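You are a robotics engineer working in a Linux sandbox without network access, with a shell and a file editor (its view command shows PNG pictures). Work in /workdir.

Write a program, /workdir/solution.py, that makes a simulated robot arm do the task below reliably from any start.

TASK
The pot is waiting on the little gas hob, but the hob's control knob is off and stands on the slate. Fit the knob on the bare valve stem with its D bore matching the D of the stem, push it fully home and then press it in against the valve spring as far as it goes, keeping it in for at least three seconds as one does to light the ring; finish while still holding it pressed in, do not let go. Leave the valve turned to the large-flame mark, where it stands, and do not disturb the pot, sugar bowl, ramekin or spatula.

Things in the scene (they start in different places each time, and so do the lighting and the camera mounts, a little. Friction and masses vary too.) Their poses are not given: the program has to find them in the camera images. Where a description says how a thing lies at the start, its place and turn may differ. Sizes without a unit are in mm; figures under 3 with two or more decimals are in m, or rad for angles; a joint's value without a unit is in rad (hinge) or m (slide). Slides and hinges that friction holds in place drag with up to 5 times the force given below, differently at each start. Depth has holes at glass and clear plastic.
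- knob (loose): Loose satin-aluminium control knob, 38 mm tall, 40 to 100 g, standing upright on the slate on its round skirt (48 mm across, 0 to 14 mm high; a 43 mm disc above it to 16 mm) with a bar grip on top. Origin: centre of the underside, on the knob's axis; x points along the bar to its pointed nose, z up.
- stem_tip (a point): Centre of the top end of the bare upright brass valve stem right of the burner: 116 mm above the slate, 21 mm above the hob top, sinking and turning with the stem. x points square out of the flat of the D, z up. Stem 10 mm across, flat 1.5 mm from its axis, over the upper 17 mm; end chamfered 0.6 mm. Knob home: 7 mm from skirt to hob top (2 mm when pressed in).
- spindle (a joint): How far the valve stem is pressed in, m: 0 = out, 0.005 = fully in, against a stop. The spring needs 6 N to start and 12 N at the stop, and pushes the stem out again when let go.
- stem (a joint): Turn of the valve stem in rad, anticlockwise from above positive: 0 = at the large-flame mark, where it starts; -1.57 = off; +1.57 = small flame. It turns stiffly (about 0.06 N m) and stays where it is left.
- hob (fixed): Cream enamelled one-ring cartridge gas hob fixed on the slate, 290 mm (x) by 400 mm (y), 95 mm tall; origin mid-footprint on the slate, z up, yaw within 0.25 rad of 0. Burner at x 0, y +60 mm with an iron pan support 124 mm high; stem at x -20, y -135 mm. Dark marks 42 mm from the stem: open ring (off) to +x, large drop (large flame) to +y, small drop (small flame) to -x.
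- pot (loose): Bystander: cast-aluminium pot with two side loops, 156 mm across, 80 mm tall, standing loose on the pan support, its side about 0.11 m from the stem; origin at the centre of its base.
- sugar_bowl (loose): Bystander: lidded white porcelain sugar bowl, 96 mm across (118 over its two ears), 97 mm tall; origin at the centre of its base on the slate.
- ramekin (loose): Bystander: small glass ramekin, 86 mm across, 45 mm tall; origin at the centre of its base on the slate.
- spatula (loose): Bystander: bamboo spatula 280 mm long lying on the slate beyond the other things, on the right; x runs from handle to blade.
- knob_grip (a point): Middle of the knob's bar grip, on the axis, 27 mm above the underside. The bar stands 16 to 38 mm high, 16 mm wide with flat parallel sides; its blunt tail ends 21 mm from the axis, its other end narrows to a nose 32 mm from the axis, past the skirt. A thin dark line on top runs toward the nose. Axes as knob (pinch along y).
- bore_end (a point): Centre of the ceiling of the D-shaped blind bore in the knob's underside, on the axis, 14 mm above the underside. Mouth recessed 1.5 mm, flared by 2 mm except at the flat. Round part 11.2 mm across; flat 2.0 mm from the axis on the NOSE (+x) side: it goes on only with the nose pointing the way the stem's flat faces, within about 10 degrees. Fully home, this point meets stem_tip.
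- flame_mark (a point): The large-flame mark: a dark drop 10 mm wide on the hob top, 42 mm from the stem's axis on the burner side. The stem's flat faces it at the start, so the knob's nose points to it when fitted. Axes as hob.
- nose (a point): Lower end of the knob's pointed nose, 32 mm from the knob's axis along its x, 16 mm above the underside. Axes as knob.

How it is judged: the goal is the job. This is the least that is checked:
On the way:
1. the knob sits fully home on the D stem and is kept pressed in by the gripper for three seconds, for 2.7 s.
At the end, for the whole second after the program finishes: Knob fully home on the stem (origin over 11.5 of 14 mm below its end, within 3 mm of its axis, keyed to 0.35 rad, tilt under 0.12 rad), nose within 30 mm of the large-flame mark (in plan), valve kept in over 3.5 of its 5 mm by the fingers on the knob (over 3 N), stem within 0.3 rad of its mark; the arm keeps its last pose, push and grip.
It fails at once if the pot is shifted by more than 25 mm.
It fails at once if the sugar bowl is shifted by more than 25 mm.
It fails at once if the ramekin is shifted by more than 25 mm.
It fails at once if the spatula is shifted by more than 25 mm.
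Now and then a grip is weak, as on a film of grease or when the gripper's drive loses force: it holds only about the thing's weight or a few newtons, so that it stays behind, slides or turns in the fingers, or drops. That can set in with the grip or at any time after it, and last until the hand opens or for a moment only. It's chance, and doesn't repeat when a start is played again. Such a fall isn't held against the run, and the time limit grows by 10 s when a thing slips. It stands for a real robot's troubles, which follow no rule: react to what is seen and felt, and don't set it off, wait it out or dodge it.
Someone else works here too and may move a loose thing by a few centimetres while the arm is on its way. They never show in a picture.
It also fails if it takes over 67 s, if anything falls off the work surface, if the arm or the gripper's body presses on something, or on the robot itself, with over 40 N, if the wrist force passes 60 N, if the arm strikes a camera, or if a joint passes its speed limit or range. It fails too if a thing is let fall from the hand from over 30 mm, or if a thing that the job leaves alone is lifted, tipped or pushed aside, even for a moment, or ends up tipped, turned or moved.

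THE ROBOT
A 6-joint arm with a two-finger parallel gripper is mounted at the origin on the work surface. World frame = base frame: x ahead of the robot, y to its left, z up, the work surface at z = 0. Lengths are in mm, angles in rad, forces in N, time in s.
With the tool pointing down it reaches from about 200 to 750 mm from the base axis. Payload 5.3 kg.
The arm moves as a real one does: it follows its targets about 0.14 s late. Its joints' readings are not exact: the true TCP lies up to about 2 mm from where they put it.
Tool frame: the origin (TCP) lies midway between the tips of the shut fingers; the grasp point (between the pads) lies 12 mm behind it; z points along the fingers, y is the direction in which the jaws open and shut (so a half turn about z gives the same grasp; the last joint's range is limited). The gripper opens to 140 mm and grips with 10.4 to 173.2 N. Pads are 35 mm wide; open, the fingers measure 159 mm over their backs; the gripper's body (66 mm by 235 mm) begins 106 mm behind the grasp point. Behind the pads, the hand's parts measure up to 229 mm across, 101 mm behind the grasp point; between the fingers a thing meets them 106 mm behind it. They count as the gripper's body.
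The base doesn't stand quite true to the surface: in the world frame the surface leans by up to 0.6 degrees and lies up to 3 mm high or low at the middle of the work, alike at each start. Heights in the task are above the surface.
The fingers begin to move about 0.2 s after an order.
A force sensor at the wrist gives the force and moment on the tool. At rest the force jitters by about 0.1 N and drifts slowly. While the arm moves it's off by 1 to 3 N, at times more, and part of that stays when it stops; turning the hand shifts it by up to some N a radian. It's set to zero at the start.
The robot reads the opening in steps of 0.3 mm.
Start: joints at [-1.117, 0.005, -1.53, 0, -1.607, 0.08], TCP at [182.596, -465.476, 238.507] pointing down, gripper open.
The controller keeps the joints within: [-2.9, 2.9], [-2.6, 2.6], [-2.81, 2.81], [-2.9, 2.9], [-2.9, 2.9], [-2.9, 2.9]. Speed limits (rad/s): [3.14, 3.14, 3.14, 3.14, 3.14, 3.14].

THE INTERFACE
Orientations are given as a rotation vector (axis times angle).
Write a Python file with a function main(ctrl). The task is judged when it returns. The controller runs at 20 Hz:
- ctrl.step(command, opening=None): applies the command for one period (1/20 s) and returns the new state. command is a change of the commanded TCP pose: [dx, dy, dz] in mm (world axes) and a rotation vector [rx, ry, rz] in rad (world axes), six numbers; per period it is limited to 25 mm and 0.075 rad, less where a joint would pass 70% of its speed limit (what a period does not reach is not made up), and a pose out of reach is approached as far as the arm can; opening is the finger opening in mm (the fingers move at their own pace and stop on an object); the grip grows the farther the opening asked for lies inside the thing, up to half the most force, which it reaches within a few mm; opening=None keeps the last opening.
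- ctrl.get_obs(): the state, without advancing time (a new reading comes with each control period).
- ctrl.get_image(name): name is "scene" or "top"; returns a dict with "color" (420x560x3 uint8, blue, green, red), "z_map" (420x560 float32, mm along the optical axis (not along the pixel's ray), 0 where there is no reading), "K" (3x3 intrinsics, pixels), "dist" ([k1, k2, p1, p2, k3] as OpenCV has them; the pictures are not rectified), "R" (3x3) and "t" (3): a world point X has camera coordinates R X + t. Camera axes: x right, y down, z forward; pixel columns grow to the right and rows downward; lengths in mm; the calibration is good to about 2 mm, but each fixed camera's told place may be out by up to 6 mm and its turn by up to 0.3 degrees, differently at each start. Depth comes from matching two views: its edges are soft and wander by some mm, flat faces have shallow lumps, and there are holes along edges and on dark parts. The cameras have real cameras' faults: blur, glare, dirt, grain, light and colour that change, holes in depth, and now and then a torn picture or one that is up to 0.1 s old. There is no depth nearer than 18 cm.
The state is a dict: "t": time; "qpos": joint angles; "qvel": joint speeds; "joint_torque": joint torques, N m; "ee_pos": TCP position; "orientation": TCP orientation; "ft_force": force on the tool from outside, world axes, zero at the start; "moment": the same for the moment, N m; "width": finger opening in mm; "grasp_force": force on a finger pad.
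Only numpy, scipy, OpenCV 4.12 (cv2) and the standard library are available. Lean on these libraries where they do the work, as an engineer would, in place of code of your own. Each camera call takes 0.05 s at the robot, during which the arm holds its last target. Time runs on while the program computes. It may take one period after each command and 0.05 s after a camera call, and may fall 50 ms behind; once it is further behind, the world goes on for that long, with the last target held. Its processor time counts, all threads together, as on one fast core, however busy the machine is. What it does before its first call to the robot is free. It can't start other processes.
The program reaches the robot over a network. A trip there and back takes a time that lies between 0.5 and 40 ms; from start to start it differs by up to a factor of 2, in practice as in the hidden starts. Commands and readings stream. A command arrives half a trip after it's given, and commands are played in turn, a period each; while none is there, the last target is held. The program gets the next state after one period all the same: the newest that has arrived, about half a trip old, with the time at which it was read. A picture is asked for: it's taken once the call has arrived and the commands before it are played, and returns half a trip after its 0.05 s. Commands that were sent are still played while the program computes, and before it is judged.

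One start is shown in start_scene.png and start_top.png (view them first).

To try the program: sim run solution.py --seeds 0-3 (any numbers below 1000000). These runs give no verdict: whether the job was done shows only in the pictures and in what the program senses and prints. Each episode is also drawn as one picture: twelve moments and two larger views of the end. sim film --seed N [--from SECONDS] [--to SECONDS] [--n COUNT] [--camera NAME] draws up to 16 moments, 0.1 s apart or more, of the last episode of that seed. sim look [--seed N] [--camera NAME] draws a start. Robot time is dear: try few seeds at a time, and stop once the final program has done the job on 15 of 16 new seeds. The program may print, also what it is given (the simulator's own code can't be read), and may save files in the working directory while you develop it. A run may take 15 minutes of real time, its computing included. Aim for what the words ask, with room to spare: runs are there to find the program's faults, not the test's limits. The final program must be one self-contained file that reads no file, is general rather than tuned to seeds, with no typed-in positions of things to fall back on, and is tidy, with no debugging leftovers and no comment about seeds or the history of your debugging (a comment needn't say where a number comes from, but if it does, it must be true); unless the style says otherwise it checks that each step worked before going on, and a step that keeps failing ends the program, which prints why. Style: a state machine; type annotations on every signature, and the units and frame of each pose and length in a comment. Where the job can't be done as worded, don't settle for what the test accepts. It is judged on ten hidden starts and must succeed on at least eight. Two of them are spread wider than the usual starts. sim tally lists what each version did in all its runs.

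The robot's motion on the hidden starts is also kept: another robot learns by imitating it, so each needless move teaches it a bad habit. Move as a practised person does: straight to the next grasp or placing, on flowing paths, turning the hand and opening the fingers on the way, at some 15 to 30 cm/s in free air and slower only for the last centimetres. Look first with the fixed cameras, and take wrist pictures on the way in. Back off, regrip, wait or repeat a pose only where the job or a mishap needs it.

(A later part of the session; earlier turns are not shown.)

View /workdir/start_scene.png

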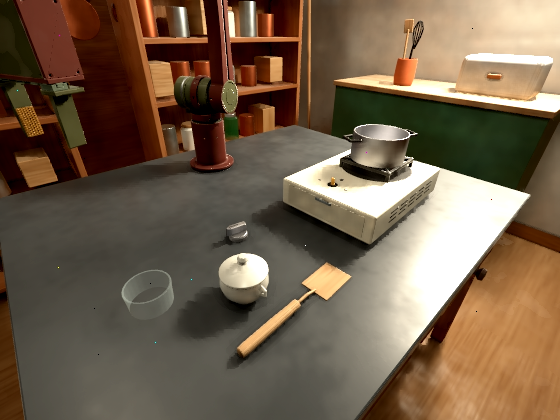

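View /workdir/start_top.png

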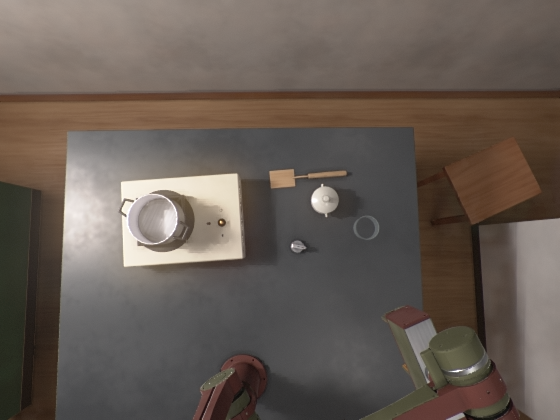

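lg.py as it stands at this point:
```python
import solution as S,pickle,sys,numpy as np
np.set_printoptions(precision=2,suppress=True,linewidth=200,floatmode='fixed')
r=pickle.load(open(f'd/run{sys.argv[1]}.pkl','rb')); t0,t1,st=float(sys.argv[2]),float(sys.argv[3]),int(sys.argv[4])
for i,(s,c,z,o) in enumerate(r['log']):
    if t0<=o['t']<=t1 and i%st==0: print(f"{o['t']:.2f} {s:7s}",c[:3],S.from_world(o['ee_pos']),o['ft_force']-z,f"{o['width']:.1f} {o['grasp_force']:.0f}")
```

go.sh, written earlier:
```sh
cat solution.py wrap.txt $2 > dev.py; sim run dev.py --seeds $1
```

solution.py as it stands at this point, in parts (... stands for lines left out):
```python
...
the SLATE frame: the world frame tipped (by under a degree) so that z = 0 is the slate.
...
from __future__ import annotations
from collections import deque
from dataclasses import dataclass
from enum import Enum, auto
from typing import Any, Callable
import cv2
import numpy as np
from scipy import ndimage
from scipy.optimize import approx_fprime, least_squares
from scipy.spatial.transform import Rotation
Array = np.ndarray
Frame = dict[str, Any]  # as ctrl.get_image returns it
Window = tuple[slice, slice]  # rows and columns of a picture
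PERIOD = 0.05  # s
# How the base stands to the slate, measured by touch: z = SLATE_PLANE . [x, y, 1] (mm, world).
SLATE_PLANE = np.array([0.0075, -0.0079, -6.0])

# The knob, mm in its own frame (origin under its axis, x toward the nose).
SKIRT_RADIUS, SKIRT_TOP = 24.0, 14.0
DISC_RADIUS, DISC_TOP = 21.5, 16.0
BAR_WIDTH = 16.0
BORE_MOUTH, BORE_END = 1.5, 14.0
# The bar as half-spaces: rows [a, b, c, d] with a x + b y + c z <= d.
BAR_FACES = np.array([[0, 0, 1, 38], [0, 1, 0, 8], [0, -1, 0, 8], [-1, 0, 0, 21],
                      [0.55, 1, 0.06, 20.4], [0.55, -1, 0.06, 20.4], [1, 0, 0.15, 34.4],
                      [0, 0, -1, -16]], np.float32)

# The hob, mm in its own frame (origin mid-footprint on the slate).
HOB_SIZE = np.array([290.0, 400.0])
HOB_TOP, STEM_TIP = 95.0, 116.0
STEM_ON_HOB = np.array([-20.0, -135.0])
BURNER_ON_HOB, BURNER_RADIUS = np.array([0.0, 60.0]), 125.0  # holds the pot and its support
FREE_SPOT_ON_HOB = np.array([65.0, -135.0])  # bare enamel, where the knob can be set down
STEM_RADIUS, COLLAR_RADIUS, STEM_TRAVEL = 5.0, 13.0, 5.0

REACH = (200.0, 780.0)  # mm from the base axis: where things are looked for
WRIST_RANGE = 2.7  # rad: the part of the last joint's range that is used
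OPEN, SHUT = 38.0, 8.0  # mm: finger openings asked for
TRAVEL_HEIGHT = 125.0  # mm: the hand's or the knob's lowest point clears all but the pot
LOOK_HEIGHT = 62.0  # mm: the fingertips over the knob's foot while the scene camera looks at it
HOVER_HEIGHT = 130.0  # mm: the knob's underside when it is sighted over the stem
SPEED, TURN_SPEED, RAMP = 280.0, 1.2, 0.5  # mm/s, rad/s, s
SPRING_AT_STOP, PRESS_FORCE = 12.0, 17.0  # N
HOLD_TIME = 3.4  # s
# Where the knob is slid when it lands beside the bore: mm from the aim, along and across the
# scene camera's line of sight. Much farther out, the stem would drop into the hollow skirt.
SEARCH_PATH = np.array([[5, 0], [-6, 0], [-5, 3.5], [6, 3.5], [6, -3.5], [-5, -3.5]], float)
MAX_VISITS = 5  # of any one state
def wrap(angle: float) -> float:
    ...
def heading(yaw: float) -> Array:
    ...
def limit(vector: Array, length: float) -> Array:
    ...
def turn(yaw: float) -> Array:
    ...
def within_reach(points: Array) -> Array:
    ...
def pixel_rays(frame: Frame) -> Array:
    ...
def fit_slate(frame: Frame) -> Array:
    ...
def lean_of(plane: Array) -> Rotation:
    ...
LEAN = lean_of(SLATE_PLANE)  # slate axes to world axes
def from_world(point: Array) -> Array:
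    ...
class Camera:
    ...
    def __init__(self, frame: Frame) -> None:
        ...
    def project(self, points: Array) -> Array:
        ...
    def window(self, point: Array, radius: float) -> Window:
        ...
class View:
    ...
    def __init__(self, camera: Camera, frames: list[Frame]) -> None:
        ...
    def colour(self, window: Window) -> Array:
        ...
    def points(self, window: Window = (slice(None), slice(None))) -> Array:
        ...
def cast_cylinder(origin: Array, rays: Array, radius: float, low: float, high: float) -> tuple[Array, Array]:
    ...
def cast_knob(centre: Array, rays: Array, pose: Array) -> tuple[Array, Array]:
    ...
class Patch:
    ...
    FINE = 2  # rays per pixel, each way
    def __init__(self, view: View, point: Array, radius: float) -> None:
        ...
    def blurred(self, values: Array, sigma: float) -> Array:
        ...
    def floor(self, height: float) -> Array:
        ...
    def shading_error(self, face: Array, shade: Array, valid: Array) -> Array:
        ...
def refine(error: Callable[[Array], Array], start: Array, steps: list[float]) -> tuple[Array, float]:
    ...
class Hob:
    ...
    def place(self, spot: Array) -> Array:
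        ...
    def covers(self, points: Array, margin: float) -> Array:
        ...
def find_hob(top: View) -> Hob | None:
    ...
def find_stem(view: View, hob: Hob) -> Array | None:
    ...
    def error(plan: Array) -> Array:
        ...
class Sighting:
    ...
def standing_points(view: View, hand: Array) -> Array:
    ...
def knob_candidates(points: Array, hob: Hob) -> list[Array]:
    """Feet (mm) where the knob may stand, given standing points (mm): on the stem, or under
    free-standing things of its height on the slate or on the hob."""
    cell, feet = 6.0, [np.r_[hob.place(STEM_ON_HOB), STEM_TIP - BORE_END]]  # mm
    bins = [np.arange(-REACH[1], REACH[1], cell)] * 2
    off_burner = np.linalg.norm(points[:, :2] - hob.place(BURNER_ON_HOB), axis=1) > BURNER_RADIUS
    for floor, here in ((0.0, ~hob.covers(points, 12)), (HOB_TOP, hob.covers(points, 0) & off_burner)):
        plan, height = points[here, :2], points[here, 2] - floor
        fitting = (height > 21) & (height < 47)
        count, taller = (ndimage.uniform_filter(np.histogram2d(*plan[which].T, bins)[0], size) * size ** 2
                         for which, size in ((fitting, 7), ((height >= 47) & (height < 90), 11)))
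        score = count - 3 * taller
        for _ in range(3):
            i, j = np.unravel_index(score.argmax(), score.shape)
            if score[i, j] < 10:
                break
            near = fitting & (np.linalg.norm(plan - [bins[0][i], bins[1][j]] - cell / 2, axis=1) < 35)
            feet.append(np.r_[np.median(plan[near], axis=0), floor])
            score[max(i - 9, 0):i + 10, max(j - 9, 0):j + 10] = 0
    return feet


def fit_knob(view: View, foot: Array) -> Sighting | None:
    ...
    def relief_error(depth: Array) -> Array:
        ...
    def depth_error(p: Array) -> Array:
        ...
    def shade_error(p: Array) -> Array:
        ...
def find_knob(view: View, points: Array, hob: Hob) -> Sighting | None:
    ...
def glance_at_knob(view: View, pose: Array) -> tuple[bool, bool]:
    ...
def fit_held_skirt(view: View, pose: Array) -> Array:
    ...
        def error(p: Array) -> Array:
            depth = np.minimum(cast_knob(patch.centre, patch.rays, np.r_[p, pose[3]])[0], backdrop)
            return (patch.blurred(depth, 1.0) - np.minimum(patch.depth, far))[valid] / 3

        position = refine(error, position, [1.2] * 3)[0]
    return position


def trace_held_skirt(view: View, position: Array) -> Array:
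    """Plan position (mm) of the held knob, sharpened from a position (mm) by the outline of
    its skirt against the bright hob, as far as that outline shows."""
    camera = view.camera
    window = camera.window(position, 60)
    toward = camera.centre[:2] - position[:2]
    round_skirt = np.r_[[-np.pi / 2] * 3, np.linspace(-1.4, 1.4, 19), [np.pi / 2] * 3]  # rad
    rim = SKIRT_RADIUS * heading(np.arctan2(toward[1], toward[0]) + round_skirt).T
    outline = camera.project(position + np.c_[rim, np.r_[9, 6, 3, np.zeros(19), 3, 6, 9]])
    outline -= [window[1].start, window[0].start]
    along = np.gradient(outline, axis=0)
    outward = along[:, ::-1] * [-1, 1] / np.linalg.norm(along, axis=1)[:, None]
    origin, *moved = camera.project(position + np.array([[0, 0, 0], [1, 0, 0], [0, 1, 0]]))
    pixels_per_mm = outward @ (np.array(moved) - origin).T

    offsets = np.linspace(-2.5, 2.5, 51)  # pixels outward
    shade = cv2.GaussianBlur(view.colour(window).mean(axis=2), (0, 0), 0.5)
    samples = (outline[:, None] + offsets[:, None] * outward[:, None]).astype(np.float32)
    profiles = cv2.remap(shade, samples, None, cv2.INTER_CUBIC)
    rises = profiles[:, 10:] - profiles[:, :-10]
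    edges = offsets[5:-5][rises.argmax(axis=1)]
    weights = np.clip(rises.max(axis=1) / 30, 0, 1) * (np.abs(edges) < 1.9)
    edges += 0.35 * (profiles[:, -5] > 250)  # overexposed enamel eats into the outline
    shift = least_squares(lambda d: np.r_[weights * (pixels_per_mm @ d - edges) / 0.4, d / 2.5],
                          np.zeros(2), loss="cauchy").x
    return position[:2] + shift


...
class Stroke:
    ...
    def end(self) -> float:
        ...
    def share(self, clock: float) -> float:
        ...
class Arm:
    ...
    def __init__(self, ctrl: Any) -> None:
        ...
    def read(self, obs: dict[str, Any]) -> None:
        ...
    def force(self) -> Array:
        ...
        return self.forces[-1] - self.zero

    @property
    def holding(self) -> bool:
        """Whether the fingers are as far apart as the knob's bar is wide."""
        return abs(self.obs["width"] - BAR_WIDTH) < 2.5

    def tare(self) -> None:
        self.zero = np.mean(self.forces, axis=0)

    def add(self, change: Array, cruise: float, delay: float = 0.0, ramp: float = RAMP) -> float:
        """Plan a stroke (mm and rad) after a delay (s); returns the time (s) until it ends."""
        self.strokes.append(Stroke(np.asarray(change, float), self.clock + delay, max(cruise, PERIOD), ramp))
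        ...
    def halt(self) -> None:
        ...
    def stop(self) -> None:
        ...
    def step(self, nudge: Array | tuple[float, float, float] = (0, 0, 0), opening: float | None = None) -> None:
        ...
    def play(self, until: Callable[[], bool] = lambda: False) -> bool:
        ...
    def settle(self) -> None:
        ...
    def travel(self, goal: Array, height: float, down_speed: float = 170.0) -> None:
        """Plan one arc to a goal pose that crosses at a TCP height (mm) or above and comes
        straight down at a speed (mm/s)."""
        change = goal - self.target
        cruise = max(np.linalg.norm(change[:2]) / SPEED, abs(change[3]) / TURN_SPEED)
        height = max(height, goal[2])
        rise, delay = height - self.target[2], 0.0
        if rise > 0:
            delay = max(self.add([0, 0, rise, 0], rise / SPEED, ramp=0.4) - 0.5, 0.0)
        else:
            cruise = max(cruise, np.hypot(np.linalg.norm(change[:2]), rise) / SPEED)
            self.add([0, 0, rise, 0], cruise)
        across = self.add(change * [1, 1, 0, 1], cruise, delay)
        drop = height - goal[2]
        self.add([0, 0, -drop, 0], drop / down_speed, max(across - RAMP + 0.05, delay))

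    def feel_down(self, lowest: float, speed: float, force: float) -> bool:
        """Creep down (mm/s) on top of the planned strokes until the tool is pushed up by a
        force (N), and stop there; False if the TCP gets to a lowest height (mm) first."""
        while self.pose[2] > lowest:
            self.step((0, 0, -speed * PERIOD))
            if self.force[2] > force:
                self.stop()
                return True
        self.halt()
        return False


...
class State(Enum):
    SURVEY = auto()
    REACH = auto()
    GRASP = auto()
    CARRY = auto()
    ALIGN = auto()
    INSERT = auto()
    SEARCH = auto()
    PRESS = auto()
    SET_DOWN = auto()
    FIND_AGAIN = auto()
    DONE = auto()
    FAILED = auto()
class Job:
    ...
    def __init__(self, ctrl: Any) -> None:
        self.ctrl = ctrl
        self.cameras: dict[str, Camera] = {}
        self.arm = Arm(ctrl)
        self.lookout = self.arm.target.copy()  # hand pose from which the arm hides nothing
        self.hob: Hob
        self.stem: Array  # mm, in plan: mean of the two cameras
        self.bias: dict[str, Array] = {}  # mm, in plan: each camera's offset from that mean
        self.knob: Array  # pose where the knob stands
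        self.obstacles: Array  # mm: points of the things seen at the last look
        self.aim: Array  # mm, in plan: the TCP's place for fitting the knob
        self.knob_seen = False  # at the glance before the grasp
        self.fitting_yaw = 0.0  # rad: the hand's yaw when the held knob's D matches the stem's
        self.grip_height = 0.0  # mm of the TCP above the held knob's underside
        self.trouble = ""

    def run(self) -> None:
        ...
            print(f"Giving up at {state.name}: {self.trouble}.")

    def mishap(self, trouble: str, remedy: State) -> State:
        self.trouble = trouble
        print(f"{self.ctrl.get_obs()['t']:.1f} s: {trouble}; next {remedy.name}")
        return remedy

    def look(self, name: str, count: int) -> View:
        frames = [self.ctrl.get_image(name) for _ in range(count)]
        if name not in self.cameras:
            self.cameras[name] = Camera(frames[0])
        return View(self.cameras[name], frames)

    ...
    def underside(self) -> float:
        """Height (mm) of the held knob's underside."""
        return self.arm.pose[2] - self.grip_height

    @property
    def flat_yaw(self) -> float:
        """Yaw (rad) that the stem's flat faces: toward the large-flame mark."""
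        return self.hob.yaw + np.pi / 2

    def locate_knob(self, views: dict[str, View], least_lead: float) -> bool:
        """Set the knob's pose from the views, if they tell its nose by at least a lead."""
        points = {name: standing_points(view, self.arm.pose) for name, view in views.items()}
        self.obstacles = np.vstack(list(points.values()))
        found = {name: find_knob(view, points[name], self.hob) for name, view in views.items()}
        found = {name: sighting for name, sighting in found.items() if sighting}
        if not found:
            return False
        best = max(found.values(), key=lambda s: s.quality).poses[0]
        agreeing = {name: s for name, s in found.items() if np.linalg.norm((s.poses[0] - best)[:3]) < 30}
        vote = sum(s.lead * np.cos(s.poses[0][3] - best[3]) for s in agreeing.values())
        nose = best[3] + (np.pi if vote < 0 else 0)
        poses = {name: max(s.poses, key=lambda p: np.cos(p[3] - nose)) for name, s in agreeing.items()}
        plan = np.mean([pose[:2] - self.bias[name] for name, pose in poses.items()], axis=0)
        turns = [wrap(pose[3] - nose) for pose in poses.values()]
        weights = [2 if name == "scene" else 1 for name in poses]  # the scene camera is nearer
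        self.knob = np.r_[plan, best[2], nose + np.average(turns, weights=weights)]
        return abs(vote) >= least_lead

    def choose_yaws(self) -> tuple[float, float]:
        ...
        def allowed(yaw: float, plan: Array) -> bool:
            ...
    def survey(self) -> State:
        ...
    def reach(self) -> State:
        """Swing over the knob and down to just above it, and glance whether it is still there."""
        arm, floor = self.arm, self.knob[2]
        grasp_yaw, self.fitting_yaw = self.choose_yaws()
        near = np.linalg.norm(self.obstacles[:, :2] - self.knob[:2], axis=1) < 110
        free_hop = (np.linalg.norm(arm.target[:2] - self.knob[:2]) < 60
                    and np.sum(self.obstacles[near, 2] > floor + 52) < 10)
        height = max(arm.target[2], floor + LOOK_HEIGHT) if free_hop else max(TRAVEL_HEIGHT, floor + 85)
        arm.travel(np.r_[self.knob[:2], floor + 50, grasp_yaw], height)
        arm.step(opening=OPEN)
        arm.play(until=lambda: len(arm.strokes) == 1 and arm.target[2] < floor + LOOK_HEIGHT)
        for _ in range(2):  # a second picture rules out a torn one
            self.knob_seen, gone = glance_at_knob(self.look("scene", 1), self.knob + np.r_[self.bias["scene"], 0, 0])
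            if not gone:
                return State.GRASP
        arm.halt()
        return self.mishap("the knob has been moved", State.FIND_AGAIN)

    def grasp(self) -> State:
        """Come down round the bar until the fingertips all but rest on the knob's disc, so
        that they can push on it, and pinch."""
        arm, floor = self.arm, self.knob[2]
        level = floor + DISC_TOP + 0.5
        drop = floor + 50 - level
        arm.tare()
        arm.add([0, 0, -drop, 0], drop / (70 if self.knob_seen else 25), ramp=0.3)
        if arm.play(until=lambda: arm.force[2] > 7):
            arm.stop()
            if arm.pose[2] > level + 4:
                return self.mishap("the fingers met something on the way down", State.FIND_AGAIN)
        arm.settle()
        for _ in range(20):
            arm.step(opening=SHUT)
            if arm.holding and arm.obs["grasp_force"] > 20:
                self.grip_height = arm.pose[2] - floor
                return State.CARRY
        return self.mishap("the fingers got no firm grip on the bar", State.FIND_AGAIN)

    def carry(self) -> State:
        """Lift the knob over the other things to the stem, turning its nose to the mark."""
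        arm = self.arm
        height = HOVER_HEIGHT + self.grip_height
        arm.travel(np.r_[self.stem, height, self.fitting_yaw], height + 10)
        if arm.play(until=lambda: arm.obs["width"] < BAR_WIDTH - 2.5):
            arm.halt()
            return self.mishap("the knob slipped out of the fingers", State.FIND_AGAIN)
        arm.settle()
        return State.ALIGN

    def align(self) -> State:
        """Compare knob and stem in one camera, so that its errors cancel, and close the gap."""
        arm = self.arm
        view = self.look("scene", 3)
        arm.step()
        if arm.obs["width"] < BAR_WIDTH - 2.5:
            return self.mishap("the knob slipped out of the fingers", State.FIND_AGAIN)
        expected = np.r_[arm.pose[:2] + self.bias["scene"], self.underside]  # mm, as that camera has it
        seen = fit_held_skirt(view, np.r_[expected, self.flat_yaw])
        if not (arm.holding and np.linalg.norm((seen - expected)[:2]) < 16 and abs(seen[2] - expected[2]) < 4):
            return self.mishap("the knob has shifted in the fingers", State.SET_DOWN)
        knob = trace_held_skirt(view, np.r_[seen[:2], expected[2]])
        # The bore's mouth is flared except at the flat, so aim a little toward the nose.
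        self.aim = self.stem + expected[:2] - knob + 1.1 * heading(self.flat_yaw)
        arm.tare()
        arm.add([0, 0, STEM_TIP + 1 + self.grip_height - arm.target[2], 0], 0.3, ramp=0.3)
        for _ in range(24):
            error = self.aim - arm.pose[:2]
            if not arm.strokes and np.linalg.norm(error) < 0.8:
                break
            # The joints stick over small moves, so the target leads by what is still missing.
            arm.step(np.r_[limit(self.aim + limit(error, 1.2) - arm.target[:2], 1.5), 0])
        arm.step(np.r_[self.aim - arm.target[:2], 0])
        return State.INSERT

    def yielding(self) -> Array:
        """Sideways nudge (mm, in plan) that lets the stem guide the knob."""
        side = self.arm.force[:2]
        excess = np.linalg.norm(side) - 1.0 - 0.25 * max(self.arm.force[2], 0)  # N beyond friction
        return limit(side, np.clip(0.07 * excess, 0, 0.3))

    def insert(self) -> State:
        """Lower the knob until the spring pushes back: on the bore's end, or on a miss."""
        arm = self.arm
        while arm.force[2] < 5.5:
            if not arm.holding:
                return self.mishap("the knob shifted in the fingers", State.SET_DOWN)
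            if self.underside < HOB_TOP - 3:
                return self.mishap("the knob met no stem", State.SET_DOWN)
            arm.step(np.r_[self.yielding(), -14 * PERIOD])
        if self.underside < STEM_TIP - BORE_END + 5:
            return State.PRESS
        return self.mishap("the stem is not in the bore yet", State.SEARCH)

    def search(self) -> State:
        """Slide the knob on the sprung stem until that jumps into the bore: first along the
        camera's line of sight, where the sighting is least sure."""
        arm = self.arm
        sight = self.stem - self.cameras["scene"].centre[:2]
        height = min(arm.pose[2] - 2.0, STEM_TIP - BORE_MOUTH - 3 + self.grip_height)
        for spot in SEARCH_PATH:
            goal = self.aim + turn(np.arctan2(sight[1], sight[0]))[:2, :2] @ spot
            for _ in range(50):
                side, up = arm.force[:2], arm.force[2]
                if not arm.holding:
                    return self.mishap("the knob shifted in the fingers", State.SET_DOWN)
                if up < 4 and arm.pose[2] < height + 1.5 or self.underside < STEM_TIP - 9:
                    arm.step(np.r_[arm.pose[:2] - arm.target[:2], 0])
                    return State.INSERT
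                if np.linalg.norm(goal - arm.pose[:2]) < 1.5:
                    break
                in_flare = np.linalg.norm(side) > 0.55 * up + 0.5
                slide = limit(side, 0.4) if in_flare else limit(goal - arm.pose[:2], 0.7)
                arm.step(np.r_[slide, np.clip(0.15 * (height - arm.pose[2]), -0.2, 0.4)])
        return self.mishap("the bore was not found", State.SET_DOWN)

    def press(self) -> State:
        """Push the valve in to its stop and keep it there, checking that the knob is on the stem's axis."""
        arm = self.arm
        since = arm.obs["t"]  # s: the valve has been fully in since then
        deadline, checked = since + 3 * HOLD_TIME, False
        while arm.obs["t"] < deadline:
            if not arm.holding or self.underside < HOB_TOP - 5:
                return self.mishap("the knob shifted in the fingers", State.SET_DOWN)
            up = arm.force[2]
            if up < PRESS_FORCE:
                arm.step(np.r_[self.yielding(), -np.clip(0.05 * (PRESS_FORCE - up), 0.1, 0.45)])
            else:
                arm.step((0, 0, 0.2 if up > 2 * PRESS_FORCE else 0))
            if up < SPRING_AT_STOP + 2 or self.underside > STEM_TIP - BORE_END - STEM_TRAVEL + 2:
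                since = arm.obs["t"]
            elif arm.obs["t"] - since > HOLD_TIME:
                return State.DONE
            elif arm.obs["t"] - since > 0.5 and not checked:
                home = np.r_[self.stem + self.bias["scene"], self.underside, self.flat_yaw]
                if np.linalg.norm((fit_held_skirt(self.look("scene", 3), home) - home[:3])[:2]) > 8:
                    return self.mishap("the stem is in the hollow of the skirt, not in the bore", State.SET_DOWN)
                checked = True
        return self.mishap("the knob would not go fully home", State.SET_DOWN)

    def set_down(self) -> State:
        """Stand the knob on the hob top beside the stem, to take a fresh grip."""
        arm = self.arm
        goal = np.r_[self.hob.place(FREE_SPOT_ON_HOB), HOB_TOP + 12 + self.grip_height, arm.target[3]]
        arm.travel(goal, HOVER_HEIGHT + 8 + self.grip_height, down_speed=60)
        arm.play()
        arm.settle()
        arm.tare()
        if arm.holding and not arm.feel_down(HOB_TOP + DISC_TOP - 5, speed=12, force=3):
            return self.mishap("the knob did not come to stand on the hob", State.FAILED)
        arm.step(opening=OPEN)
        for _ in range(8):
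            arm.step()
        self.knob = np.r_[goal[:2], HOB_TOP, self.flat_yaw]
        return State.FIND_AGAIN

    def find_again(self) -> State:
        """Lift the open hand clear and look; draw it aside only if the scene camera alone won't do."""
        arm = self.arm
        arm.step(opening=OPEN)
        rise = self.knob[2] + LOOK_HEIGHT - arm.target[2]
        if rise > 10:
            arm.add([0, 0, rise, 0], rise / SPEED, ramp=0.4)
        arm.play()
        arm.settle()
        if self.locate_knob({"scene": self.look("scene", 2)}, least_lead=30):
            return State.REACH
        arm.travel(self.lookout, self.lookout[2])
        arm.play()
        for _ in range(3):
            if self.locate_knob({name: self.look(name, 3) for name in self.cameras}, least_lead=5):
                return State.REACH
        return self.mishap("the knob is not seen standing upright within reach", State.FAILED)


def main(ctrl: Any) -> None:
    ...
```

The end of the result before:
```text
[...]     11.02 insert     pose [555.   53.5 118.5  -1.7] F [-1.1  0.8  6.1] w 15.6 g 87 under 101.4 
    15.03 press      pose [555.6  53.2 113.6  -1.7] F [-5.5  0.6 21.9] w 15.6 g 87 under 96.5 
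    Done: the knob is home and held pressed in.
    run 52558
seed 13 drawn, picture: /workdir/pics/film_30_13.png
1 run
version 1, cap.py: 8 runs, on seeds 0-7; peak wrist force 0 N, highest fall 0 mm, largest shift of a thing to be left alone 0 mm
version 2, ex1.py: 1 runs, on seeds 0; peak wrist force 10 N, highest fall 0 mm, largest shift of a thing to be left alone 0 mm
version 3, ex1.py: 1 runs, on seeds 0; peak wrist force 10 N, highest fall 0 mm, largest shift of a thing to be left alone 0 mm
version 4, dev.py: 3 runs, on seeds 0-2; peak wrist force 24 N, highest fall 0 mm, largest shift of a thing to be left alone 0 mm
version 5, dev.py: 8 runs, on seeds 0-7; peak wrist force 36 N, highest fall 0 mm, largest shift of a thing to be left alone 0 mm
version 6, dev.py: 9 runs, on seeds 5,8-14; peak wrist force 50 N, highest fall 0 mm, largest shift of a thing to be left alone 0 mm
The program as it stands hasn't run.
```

```bash
cd /workdir; cat > v.py <<'E'
import pickle,numpy as np,solution as S
np.set_printoptions(precision=0,suppress=True)
for f,t in (('run61725',2.2),('run91319',2.2),('run52558',2.3),('old/run30181',1.7),('old/run09618',2.1)):
    r=pickle.load(open(f'd/{f}.pkl','rb')); k=r['notes'][0][1]['knob']
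    o=min((l[3] for l in r['log']),key=lambda o:abs(o['t']-t)); d=o['ee_pos']-k[:3]; print(f,d,np.linalg.norm(d).round())
E
python3 v.py; python3 lg.py 93717 1.8 4.3 1
```

```text
run61725 [-67. -72. 159.] 187.0
run91319 [-80. -47. 156.] 181.0
run52558 [-175. -105.  173.] 268.0
old/run30181 [-165. -138.  195.] 290.0
old/run09618 [-110.  -44.  163.] 201.0
1.83 reach   [ 356.19 -397.76  175.11] [ 311.78 -417.25  196.70] [ 0.81 -1.13  0.69] 37.9 0
1.88 reach   [ 368.47 -392.81  170.55] [ 323.89 -411.93  191.68] [-0.43 -0.61  0.61] 37.9 0
1.93 reach   [ 380.74 -387.86  165.99] [ 335.62 -406.26  186.16] [ 0.40 -0.47 -0.34] 37.9 0
1.98 reach   [ 393.02 -382.90  161.43] [ 346.99 -400.27  180.17] [-0.80  0.31 -1.47] 37.9 0
2.03 reach   [ 405.29 -377.95  156.87] [ 358.56 -394.59  174.60] [ 0.15  0.35 -1.09] 37.9 0
2.08 reach   [ 417.57 -373.00  152.31] [ 370.61 -389.40  169.69] [-0.47 -0.07  0.52] 37.9 0
2.13 reach   [ 429.84 -368.04  147.75] [ 382.85 -384.40  165.07] [ 0.68 -0.40  0.14] 37.9 0
2.18 reach   [ 442.00 -363.14  143.24] [ 395.13 -379.44  160.56] [ 0.28 -0.57 -0.88] 37.9 0
2.23 reach   [ 453.49 -358.50  138.88] [ 407.42 -374.48  156.05] [-0.50  0.18 -0.41] 37.9 0
2.28 reach   [ 463.82 -354.33  134.51] [ 419.68 -369.54  151.57] [ 0.83 -1.12  0.51] 37.9 0
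2.33 reach   [ 472.61 -350.79  129.89] [ 431.70 -364.69  147.11] [ 0.97 -0.82 -0.46] 37.9 0
2.38 reach   [ 479.64 -347.95  124.86] [ 443.23 -360.02  142.71] [1.59 0.20 0.01] 37.9 0
2.43 reach   [ 484.84 -345.85  119.30] [ 453.85 -355.71  138.26] [ 1.24 -0.20  0.81] 37.9 0
2.48 reach   [ 488.29 -344.46  113.12] [ 463.21 -351.89  133.65] [ 1.95 -0.29  0.80] 37.9 0
2.53 reach   [ 490.21 -343.68  106.30] [ 471.07 -348.67  128.72] [0.43 0.25 1.82] 37.9 0
2.58 reach   [ 490.96 -343.38   98.84] [ 477.25 -346.14  123.35] [1.22 0.36 0.81] 37.9 0
2.63 reach   [ 491.08 -343.33   90.83] [ 482.14 -344.47  117.87] [-0.26  1.36 -0.12] 37.9 0
2.68 reach   [ 491.08 -343.33   82.54] [ 487.05 -344.34  113.02] [ 1.74 -0.33  1.77] 37.9 0
2.73 reach   [ 491.08 -343.33   74.70] [ 490.68 -344.59  107.13] [ 1.55 -0.51  1.32] 37.9 0
2.78 reach   [ 491.08 -343.33   67.72] [ 492.25 -344.43   99.48] [ 1.87 -0.69  2.09] 37.9 0
2.83 reach   [ 491.08 -343.33   61.84] [ 492.66 -344.06   90.92] [ 0.77 -0.70  0.90] 37.9 0
2.98 grasp   [ 491.08 -343.33   57.10] [ 491.35 -343.71   68.56] [-1.76  0.78 -3.52] 37.9 0
3.03 grasp   [ 491.08 -343.33   53.16] [ 491.04 -343.55   65.17] [-1.39  0.56 -1.84] 37.9 0
3.08 grasp   [ 491.08 -343.33   49.66] [ 491.25 -343.69   62.60] [-1.44  0.26 -0.34] 37.9 0
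3.13 grasp   [ 491.08 -343.33   46.31] [ 491.48 -343.88   59.55] [-1.61  0.37 -0.61] 37.9 0
3.18 grasp   [ 491.08 -343.33   42.95] [ 491.51 -343.87   56.02] [-1.89  0.25 -1.47] 37.9 0
3.23 grasp   [ 491.08 -343.33   39.50] [ 491.44 -343.77   52.39] [-1.32 -0.11 -1.59] 37.9 0
3.28 grasp   [ 491.08 -343.33   36.00] [ 491.37 -343.70   48.84] [-1.63  0.55 -1.77] 37.9 0
3.33 grasp   [ 491.08 -343.33   32.50] [ 491.31 -343.65   45.32] [-1.05  0.55 -1.73] 37.9 0
3.38 grasp   [ 491.08 -343.33   29.00] [ 491.29 -343.62   41.82] [-1.83  0.89 -1.66] 37.9 0
3.43 grasp   [ 491.08 -343.33   25.51] [ 491.26 -343.61   38.29] [-0.76  0.49 -1.09] 37.9 0
3.48 grasp   [ 491.08 -343.33   22.25] [ 491.23 -343.60   34.77] [-1.23  0.78 -0.82] 37.9 0
3.53 grasp   [ 491.08 -343.33   19.61] [ 491.21 -343.60   31.26] [-1.34 -0.27 -0.57] 37.9 0
3.58 grasp   [ 491.08 -343.33   17.80] [ 491.20 -343.57   27.81] [-1.67  0.20 -1.08] 37.9 0
3.63 grasp   [ 491.08 -343.33   16.83] [ 491.14 -343.54   24.57] [-1.33  1.06 -1.66] 37.9 0
3.68 grasp   [ 491.08 -343.33   16.52] [ 491.09 -343.50   21.80] [-1.92  1.01 -1.44] 37.9 0
3.73 grasp   [ 491.08 -343.33   16.50] [ 491.04 -343.45   19.68] [-1.83  0.92 -1.98] 37.9 0
3.78 grasp   [ 491.08 -343.33   16.50] [ 491.01 -343.43   18.29] [-1.45  0.63 -2.00] 37.9 0
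3.83 grasp   [ 491.08 -343.33   16.50] [ 491.05 -343.46   17.53] [-1.30  0.61 -1.92] 37.9 0
3.88 grasp   [ 491.08 -343.33   16.50] [ 491.11 -343.52   17.22] [-1.47  0.74 -1.62] 37.9 0
3.93 grasp   [ 491.08 -343.33   16.50] [ 491.20 -343.57   17.13] [-1.56  0.55 -1.45] 37.9 0
3.98 grasp   [ 491.08 -343.33   16.50] [ 491.25 -343.61   17.11] [-1.49  0.62 -1.19] 37.9 0
4.03 grasp   [ 491.08 -343.33   16.50] [ 491.26 -343.63   17.11] [-1.54  0.62 -1.31] 37.9 0
4.08 grasp   [ 491.08 -343.33   16.50] [ 491.26 -343.62   17.10] [-1.66  0.62 -1.41] 37.6 0
4.13 grasp   [ 491.08 -343.33   16.50] [ 491.26 -343.62   17.09] [-1.65  0.45 -1.45] 29.7 0
4.18 grasp   [ 491.08 -343.33   16.50] [ 491.24 -343.61   17.07] [-1.89  0.78 -1.57] 17.6 0
4.23 grasp   [ 491.08 -343.33   16.50] [ 491.23 -343.61   17.06] [-1.22  0.55 -0.95] 15.6 87
4.28 carry   [ 491.08 -343.33   16.71] [ 491.24 -343.60   17.07] [-1.37  0.54 -0.93] 15.6 87
```

```bash
cd /workdir; python3 - <<'E'
s=open('solution.py').read()
def cut(a,b,new):
    global s
    i=s.index(a); j=s.index(b,i); s=s[:i]+new+s[j:]
def rep(a,b):
    global s
    assert a in s,a
    s=s.replace(a,b)
rep("LOOK_HEIGHT = 62.0","LOOK_HEIGHT = 90.0")
rep("STEM_RADIUS, COLLAR_RADIUS, STEM_TRAVEL = 5.0, 13.0, 5.0\n","STEM_RADIUS, COLLAR_RADIUS, STEM_TRAVEL = 5.0, 13.0, 5.0\nHOME = STEM_TIP - BORE_END  # mm: height of the knob's underside when home, valve out\n")
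rep("STEM_ON_HOB), STEM_TIP - BORE_END]","STEM_ON_HOB), HOME]")
rep("            delay = max(self.add([0, 0, rise, 0], rise / SPEED, ramp=0.4) - 0.5, 0.0)","            # A lift starts late, as the joints stick, so even a short one gets a head start.\n            delay = max(self.add([0, 0, rise, 0], rise / SPEED, ramp=0.4) - 0.5, min(rise / 100, 0.3))")
rep('''    def tare(self)''','''    @property
    def empty(self) -> bool:
        """Whether the fingers are closer together than the knob's bar is wide."""
        return self.obs["width"] <= BAR_WIDTH - 2.5

    @property
    def time_left(self) -> float:
        """Time (s) until the planned strokes end."""
        return max((stroke.end for stroke in self.strokes), default=self.clock) - self.clock

    def tare(self)''')
rep('''    def feel_down(''','''    def lift_to(self, height: float, speed: float) -> None:
        """Raise the TCP straight up to a height (mm) at a speed (mm/s), unless it is about there or higher."""
        rise = height - self.target[2]
        if rise > 10:
            self.add([0, 0, rise, 0], rise / speed, ramp=0.4)
            self.play()

    def feel_down(''')
rep('''        nose = best[3] + (np.pi''','''        if self.last_nose is not None and abs(np.cos(self.last_nose - best[3])) > 0.9:
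            vote += 40 * np.cos(self.last_nose - best[3])  # it has hardly turned, rather than by just a half turn
        nose = best[3] + (np.pi''')
rep("        self.knob_seen = False","        self.last_nose: float | None = None  # rad: the knob's yaw when last seen or held\n        self.knob_seen = False")
rep('''        grasp_yaw, self.fitting_yaw = self.choose_yaws()
''','''        grasp_yaw, self.fitting_yaw = self.choose_yaws()
        self.last_nose = self.knob[3]
''')
rep("arm.target[2] < floor + LOOK_HEIGHT)","arm.target[2] < floor + LOOK_HEIGHT + 3)")
rep("drop / (70 if self.knob_seen else 25), ramp=0.3)","drop / (70 if self.knob_seen else 25), max(arm.time_left - 0.35, 0), ramp=0.3)")
rep('''        arm.settle()
        for _ in range(20):''','''        for _ in range(20):''')
rep('''                self.grip_height = arm.pose[2] - floor
                return State.CARRY
''','''                self.grip_height = arm.pose[2] - floor
                if floor < HOME:
                    return State.CARRY
                self.aim = arm.pose[:2]  # it was left on the stem
                arm.tare()
                return State.INSERT
''')
cut('''        if arm.play(until=lambda: arm.obs["width"]''','''        # The bore's mouth''','''        arm.tare()
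        if arm.play(until=lambda: arm.empty or np.linalg.norm(arm.force) > 20):
            arm.halt()
            return self.lose_grip("the knob met something on the way")
        arm.settle()
        return State.ALIGN

    def align(self) -> State:
        """Compare knob and stem in one camera, so that its errors cancel, and close the gap."""
        arm = self.arm
        before = arm.pose
        view = self.look("scene", 3)
        arm.step()
        hand = (before + arm.pose)[:3] / 2  # mm, while the pictures were taken
        expected = hand + [*self.bias["scene"], -self.grip_height]  # mm, as that camera has it
        seen = fit_held_skirt(view, np.r_[expected, self.flat_yaw])
        sag = expected[2] - seen[2]  # mm that the knob has slid down in the fingers
        if not (arm.holding and np.linalg.norm((seen - expected)[:2]) < 16 and -5 < sag < 9):
            return self.lose_grip("the knob has shifted in the fingers")
        sag = sag if sag > 2.5 else 0.0  # less is within the depth's noise
        knob = trace_held_skirt(view, np.r_[seen[:2], expected[2] - sag])
''')
rep("STEM_TIP + 1 + self.grip_height - arm.target[2]","STEM_TIP + 1 + sag + self.grip_height - arm.target[2]")
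s=s.replace('return self.mishap("the knob shifted in the fingers", State.SET_DOWN)','return self.lose_grip("the knob has shifted in the fingers")')
rep('''    def look(self''','''    def lose_grip(self, trouble: str) -> State:
        """The remedy when the knob is no longer held as it should be."""
        self.last_nose = self.arm.pose[3] + self.flat_yaw - self.fitting_yaw
        if self.arm.empty:
            return self.mishap("the knob slipped out of the fingers", State.FIND_AGAIN)
        return self.mishap(trouble, State.SET_DOWN)

    def look(self''')
rep('''        """Height (mm) of the held knob's underside."""''','''        """Height (mm) of the held knob's underside; it is lower if the knob has slid in the fingers."""''')
rep('''    def locate_knob(''','''    def offset_from_stem(self, height: float) -> Array:
        """Where the scene camera sees the held knob (mm), from the stem's axis at a height (mm)."""
        place = np.r_[self.stem + self.bias["scene"], height]
        return fit_held_skirt(self.look("scene", 3), np.r_[place, self.flat_yaw]) - place

    def locate_knob(''')
rep('''        if self.underside < STEM_TIP - BORE_END + 5:
            return State.PRESS
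''','''        if self.underside < HOME + 3:
            return State.PRESS
        # A knob that has slid down in the fingers is home sooner than the arm's height says.
        if self.offset_from_stem(HOME + 5)[2] < 0:
            return State.PRESS
''')
rep("height = min(arm.pose[2] - 2.0, STEM_TIP - BORE_MOUTH - 3 + self.grip_height)","height = arm.pose[2] - 2.5  # mm: keeps the stem half pressed in")
rep("or self.underside < STEM_TIP - 9:","or arm.pose[2] < height - 4:")
rep("BORE_MOUTH, BORE_END = 1.5, 14.0","BORE_END = 14.0")
rep('return self.mishap("the knob met no stem", State.SET_DOWN)','return self.lose_grip("the knob met no stem")')
rep('return self.mishap("the bore was not found", State.SET_DOWN)','''self.last_nose = None  # it may have been mistaken
        return self.mishap("the bore was not found", State.SET_DOWN)''')
cut("            if up < SPRING_AT_STOP + 2 or","    def set_down(",'''            if up < SPRING_AT_STOP + 2:
                since = arm.obs["t"]
            elif arm.obs["t"] - since > HOLD_TIME:
                return State.DONE
            elif arm.obs["t"] - since > 0.5 and not checked:
                offset = self.offset_from_stem(HOME - STEM_TRAVEL)
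                if np.linalg.norm(offset[:2]) > 8:
                    return self.lose_grip("the stem is in the hollow of the skirt, not in the bore")
                if not (self.underside < HOME - STEM_TRAVEL + 2 or offset[2] < 4):
                    return self.lose_grip("the knob has stuck short of home")
                checked = True
        return self.lose_grip("the valve would not stay in")

''')
rep('''        goal = np.r_[self.hob.place(FREE_SPOT_ON_HOB), HOB_TOP + 12 + self.grip_height, arm.target[3]]
        arm.travel(goal, HOVER_HEIGHT + 8 + self.grip_height, down_speed=60)
''','''        clear = HOVER_HEIGHT + 10 + self.grip_height  # mm: TCP height with the knob well off the stem
        arm.lift_to(clear, speed=100)
        goal = np.r_[self.hob.place(FREE_SPOT_ON_HOB), HOB_TOP + 20 + self.grip_height, self.fitting_yaw]
        arm.travel(goal, clear, down_speed=80)
''')
rep('''        if arm.holding and not arm.feel_down(HOB_TOP + DISC_TOP - 5, speed=12, force=3):''','''        if not arm.empty and not arm.feel_down(HOB_TOP + DISC_TOP - 5, speed=15, force=3):''')
cut("        rise = self.knob[2] + LOOK_HEIGHT","        arm.settle()\n        if self.locate_knob",'''        floor = HOB_TOP if self.hob.covers(arm.pose, 0) else 0.0
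        arm.lift_to(floor + LOOK_HEIGHT, SPEED)
''')
rep("        self.knob = np.r_[goal[:2], HOB_TOP, self.flat_yaw]\n","")
open('solution.py','w').write(s)
E
cat > inj.txt <<'E'
def _off(j):
    if not hasattr(j,'_d'):
        j._d=1; g=globals(); f=g['trace_held_skirt']; a=j.stem[0]*7.3; e=5*heading(a); print('   injected',e)
        def once(v,p):
            g['trace_held_skirt']=f; return f(v,p)-e
        g['trace_held_skirt']=once
DEV['align']=_off
E
mv d/run*.pkl d/old/; sh go.sh 8,9,15-18 inj.txt | cut -c1-170
```

```text
seed 8: ran (17.75 s, 0.44 s of it while the program computed)
  peaks (forces smoothed over 0.04 s; joint_speed as a share of its limit): {'wrist_N': 27.07, 'joint_speed': 0.31}; upsets: ['knob was moved 16 mm at 2.2 s']
  printed:
     0.88 survey     pose [ 184.4 -467.1  239.    -1.2] F [0. 0. 0.] w 140.2 g 0 under 239.0 (array([ 414.3, -210.8,    0. ]), -39, array([561.7,  62.7]), array([-0.3,  3
    2.9 s: the knob has been moved; next FIND_AGAIN
     2.87 reach      pose [ 411.6 -215.   119.6   -0.7] F [2.1 0.9 0.5] w 37.9 g 0 under 119.6 
     3.28 find_again pose [ 414.3 -210.9   91.3   -0.7] F [ 0.1 -0.2 -0. ] w 37.9 g 0 under 91.3 (array([ 423.4, -198.6,    0. ]), -36, array([561.7,  62.7]), array([-0.3
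     3.98 reach      pose [ 422.5 -200.6   75.2   -0.6] F [ 1.5 -0.4  0.2] w 37.9 g 0 under 75.2 
     5.18 grasp      pose [ 423.6 -199.    17.1   -0.6] F [-0.7  0.3 -0.8] w 15.6 g 87 under 0.0 
     8.43 carry      pose [560.8  61.9 147.5   1.7] F [ 0.4  0.8 -0.8] w 15.6 g 87 under 130.4 
       injected [-4.4 -2.3]
     9.46 align      pose [553.3  64.  135.1   1.7] F [-0.2  0.2 -0.2] w 15.6 g 87 under 117.9 ('aim', array([553.6,  64. ]))
    10.3 s: the stem is not in the bore yet; next SEARCH
    10.33 insert     pose [554.1  64.2 130.8   1.7] F [-1.1 -0.   5.6] w 15.6 g 87 under 113.7 
    11.43 search     pose [556.2  66.6 128.    1.7] F [ 3.7 -0.6 -0.6] w 15.6 g 87 under 110.8 
    12.53 insert     pose [558.5  66.  118.4   1.7] F [-7.7  2.1  5.5] w 15.6 g 87 under 101.2 
    16.41 press      pose [558.5  65.9 113.2   1.7] F [-7.4  2.9 26.4] w 15.6 g 87 under 96.1 
    Done: the knob is home and held pressed in.
    run 61627
seed 9: ran (20.68 s, 0.55 s of it while the program computed)
  peaks (forces smoothed over 0.04 s; joint_speed as a share of its limit): {'wrist_N': 17.38, 'joint_speed': 0.42}; upsets: ['knob was moved 22 mm at 2.1 s']
  printed:
     0.80 survey     pose [ 184.4 -467.1  239.    -1.2] F [0. 0. 0.] w 140.2 g 0 under 239.0 (array([ 480.9, -277.9,    0. ]), 57, array([591.3,  -8. ]), array([-4.2, -0.
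    2.8 s: the knob has been moved; next FIND_AGAIN
     2.82 reach      pose [ 476.9 -279.9  114.8   -2.1] F [1.8 0.3 2.2] w 37.9 g 0 under 114.8 
     6.35 find_again pose [ 184.9 -467.5  238.9   -1.2] F [-0.5 -0.8 -0.2] w 37.9 g 0 under 238.9 (array([ 462.6, -288.8,    0. ]), 60, array([591.3,  -8. ]), array([-4.2
     8.18 reach      pose [ 455.8 -291.2  117.1   -2.1] F [ 1.1 -0.1  1.1] w 37.9 g 0 under 117.1 
     9.53 grasp      pose [ 462.8 -289.    17.1   -2.1] F [-1.1 -1.2  1.1] w 15.6 g 87 under 0.0 
    12.03 carry      pose [590.5  -9.  147.5  -1.4] F [ 0.2 -0.2 -1.2] w 15.6 g 87 under 130.4 
       injected [ 5.  -0.7]
    13.04 align      pose [594.6  -8.3 135.7  -1.4] F [-0.1  0.2 -0.4] w 15.6 g 87 under 118.6 ('aim', array([594.4,  -8.3]))
    13.8 s: the stem is not in the bore yet; next SEARCH
    13.80 insert     pose [594.7  -8.3 130.8  -1.4] F [-0.7  0.4  5.9] w 15.6 g 87 under 113.7 
    14.35 search     pose [590.4  -7.1 123.1  -1.4] F [-1.4 -2.8  0.1] w 15.6 g 87 under 106.0 
    15.30 insert     pose [590.6  -8.4 118.3  -1.4] F [-2.2  6.2  6. ] w 15.6 g 87 under 101.2 
    19.31 press      pose [590.6  -8.3 113.5  -1.4] F [-3.1  1.9 18.1] w 15.6 g 87 under 96.4 
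    Done: the knob is home and held pressed in.
    run 91220
seed 15: ran (17.04 s, 0.37 s of it while the program computed)
  peaks (forces smoothed over 0.04 s; joint_speed as a share of its limit): {'wrist_N': 21.36, 'joint_speed': 0.46}
  printed:
     0.81 survey     pose [ 184.3 -467.1  239.    -1.2] F [0. 0. 0.] w 140.2 g 0 under 239.0 (array([ 398.5, -479.3,    0. ]), 23, array([531.5,  53.8]), array([-2.4, -0.
     2.69 reach      pose [ 393.7 -480.   115.5   -2.7] F [ 0.8 -0.3  1.9] w 37.9 g 0 under 115.5 
     3.99 grasp      pose [ 399.  -479.4   17.1   -2.7] F [-1.1 -0.2  0.5] w 15.6 g 87 under 0.0 
     7.14 carry      pose [530.9  52.8 147.9  -1.8] F [ 0.3  0.1 -1.2] w 15.6 g 87 under 130.8 
       injected [-4.9  1. ]
     8.12 align      pose [526.8  58.  135.1  -1.8] F [-0.   0.2  0.3] w 15.6 g 87 under 118.0 ('aim', array([526.6,  58. ]))
    8.8 s: the stem is not in the bore yet; next SEARCH
     8.84 insert     pose [527.   58.1 131.2  -1.8] F [-1.4  0.1  5.9] w 15.6 g 87 under 114.1 
    10.84 search     pose [529.6  55.9 129.   -1.8] F [4.5 8.9 3.9] w 15.6 g 87 under 111.9 
    11.69 insert     pose [531.   57.2 118.8  -1.8] F [ 0.2 -2.7  5.9] w 15.6 g 87 under 101.7 
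    15.72 press      pose [531.3  57.3 113.7  -1.8] F [-4.4 -3.  21.9] w 15.6 g 87 under 96.6 
    Done: the knob is home and held pressed in.
    run 31438
seed 16: ran (18.77 s, 0.47 s of it while the program computed)
  peaks (forces smoothed over 0.04 s; joint_speed as a share of its limit): {'wrist_N': 24.75, 'joint_speed': 0.51}; upsets: ['knob was moved 20 mm at 1.8 s']
  printed:
     0.90 survey     pose [ 184.4 -467.1  239.    -1.2] F [0. 0. 0.] w 140.2 g 0 under 239.0 (array([ 443.8, -326.5,    0. ]), -164, array([544.4,   8.8]), array([4.2, 0.
    2.8 s: the knob has been moved; next FIND_AGAIN
     2.83 reach      pose [ 439.3 -329.2  117.9    0.3] F [1.1 0.5 2. ] w 37.9 g 0 under 117.9 
     3.36 find_again pose [ 444.4 -326.3   88.8    0.3] F [0.3 0.3 0.2] w 37.9 g 0 under 88.8 (array([ 465. , -329.2,    0. ]), -164, array([544.4,   8.8]), array([4.2, 0
     4.36 reach      pose [ 460.4 -328.   115.     0.3] F [-1.   0.9  0.6] w 37.9 g 0 under 115.0 
     5.66 grasp      pose [ 465.1 -329.6   17.2    0.3] F [ 0.1  0.  -0.7] w 15.6 g 87 under 0.0 
     8.51 carry      pose [543.2   8.2 147.8  -1.6] F [-0.6 -0.1 -1.1] w 15.6 g 87 under 130.6 
       injected [-4.9  0.9]
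     9.53 align      pose [537.    5.1 135.   -1.6] F [ 0.1  0.2 -0.1] w 15.6 g 87 under 117.8 ('aim', array([537.1,   5.4]))
    10.4 s: the stem is not in the bore yet; next SEARCH
    10.36 insert     pose [537.5   5.  131.   -1.6] F [-1.2 -0.   5.7] w 15.6 g 87 under 113.8 
    12.61 search     pose [540.8   3.2 128.4  -1.6] F [ 3.1 13.4  4.6] w 15.6 g 87 under 111.2 
    13.61 insert     pose [542.    4.8 118.2  -1.6] F [-0.3 -1.3  6.6] w 15.6 g 87 under 101.1 
    17.43 press      pose [542.2   5.1 113.6  -1.6] F [-4.5 -7.  24.1] w 15.6 g 87 under 96.4 
    Done: the knob is home and held pressed in.
    run 44387
seed 17: ran (19.83 s, 0.34 s of it while the program computed)
  peaks (forces smoothed over 0.04 s; joint_speed as a share of its limit): {'wrist_N': 23.51, 'joint_speed': 0.32}
  printed:
     0.87 survey     pose [ 184.4 -467.1  239.    -1.2] F [0. 0. 0.] w 140.2 g 0 under 239.0 (array([ 526.7, -278.4,    0. ]), -73, array([560.4, -16.6]), array([ 2.4, -1
     2.97 reach      pose [ 523.4 -278.9  112.2   -1.3] F [ 0.3  1.2 -0.6] w 37.9 g 0 under 112.2 
     4.27 grasp      pose [ 526.9 -278.7   17.1   -1.3] F [-0.5 -0.4 -0.1] w 15.6 g 87 under 0.0 
     7.92 carry      pose [560.5 -17.3 148.3   1.5] F [-0.4 -0.5 -0.9] w 15.6 g 87 under 131.2 
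       injected [3.3 3.8]
     9.09 align      pose [565.4 -17.  133.4   1.5] F [-0.1 -0.4 -0.2] w 15.6 g 87 under 116.3 ('aim', array([565.7, -16.9]))
    9.8 s: the stem is not in the bore yet; next SEARCH
     9.82 insert     pose [566.  -16.9 131.1   1.5] F [-1.1  0.1  6. ] w 15.6 g 87 under 114.0 
    13.32 search     pose [559.7 -18.6 127.4   1.5] F [ 5.1 -3.4 -0.6] w 15.6 g 87 under 110.3 
    14.42 insert     pose [561.4 -19.6 118.4   1.5] F [-2.   5.6  6.2] w 15.6 g 87 under 101.3 
    18.49 press      pose [561.4 -19.6 113.5   1.5] F [-5.3  2.1 23.9] w 15.6 g 87 under 96.4 
    Done: the knob is home and held pressed in.
    run 60434
seed 18: ran (19.61 s, 0.5 s of it while the program computed)
  peaks (forces smoothed over 0.04 s; joint_speed as a share of its limit): {'wrist_N': 25.45, 'joint_speed': 0.49}; upsets: ['knob was moved 35 mm at 2.2 s']
  printed:
     0.90 survey     pose [ 184.4 -467.1  239.    -1.2] F [0. 0. 0.] w 140.2 g 0 under 239.0 (array([ 541.1, -353.9,    0. ]), 27, array([518.4,  44.8]), array([0.2, 1.2]
    3.0 s: the knob has been moved; next FIND_AGAIN
     2.98 reach      pose [ 531.5 -354.7  117.2   -2.6] F [1.2 1.  0.2] w 37.9 g 0 under 117.2 
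     3.64 find_again pose [ 541.5 -354.4   91.8   -2.7] F [ 0.  -0.1 -0. ] w 37.9 g 0 under 91.8 (array([ 571.5, -338.4,    0. ]), 26, array([518.4,  44.8]), array([0.2, 
     4.69 reach      pose [ 566.7 -339.5  115.1   -2.7] F [-0.   1.4  0.4] w 37.9 g 0 under 115.1 
     5.99 grasp      pose [ 571.7 -338.7   17.2   -2.7] F [ 0.  -0.5 -0.5] w 15.6 g 87 under 0.0 
     8.49 carry      pose [518.1  43.9 147.8  -1.8] F [ 0.3 -0.2 -1.4] w 15.6 g 87 under 130.6 
       injected [0.5 5. ]
     9.52 align      pose [517.1  53.9 137.3  -1.8] F [-0.1 -0.3  0.4] w 15.6 g 87 under 120.1 ('aim', array([517. ,  53.2]))
    10.3 s: the stem is not in the bore yet; next SEARCH
    10.29 insert     pose [517.2  54.  131.   -1.8] F [-1.1  0.2  6.9] w 15.6 g 87 under 113.8 
    13.14 search     pose [516.9  46.2 126.7  -1.8] F [3.2 9.8 0.2] w 15.6 g 87 under 109.6 
    14.24 insert     pose [516.8  47.9 118.9  -1.8] F [-2.6 -6.   6.4] w 15.6 g 87 under 101.7 
    18.27 press      pose [516.8  48.  113.8  -1.8] F [-4.5 -6.5 25.3] w 15.6 g 87 under 96.6 
    Done: the knob is home and held pressed in.
    run 18348
seed 8 drawn, picture: /workdir/pics/film_36_8.png
seed 9 drawn, picture: /workdir/pics/film_36_9.png
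seed 15 drawn, picture: /workdir/pics/film_36_15.png
seed 16 drawn, picture: /workdir/pics/film_36_16.png
seed 17 drawn, picture: /workdir/pics/film_36_17.png
seed 18 drawn, picture: /workdir/pics/film_36_18.png
6 run
```

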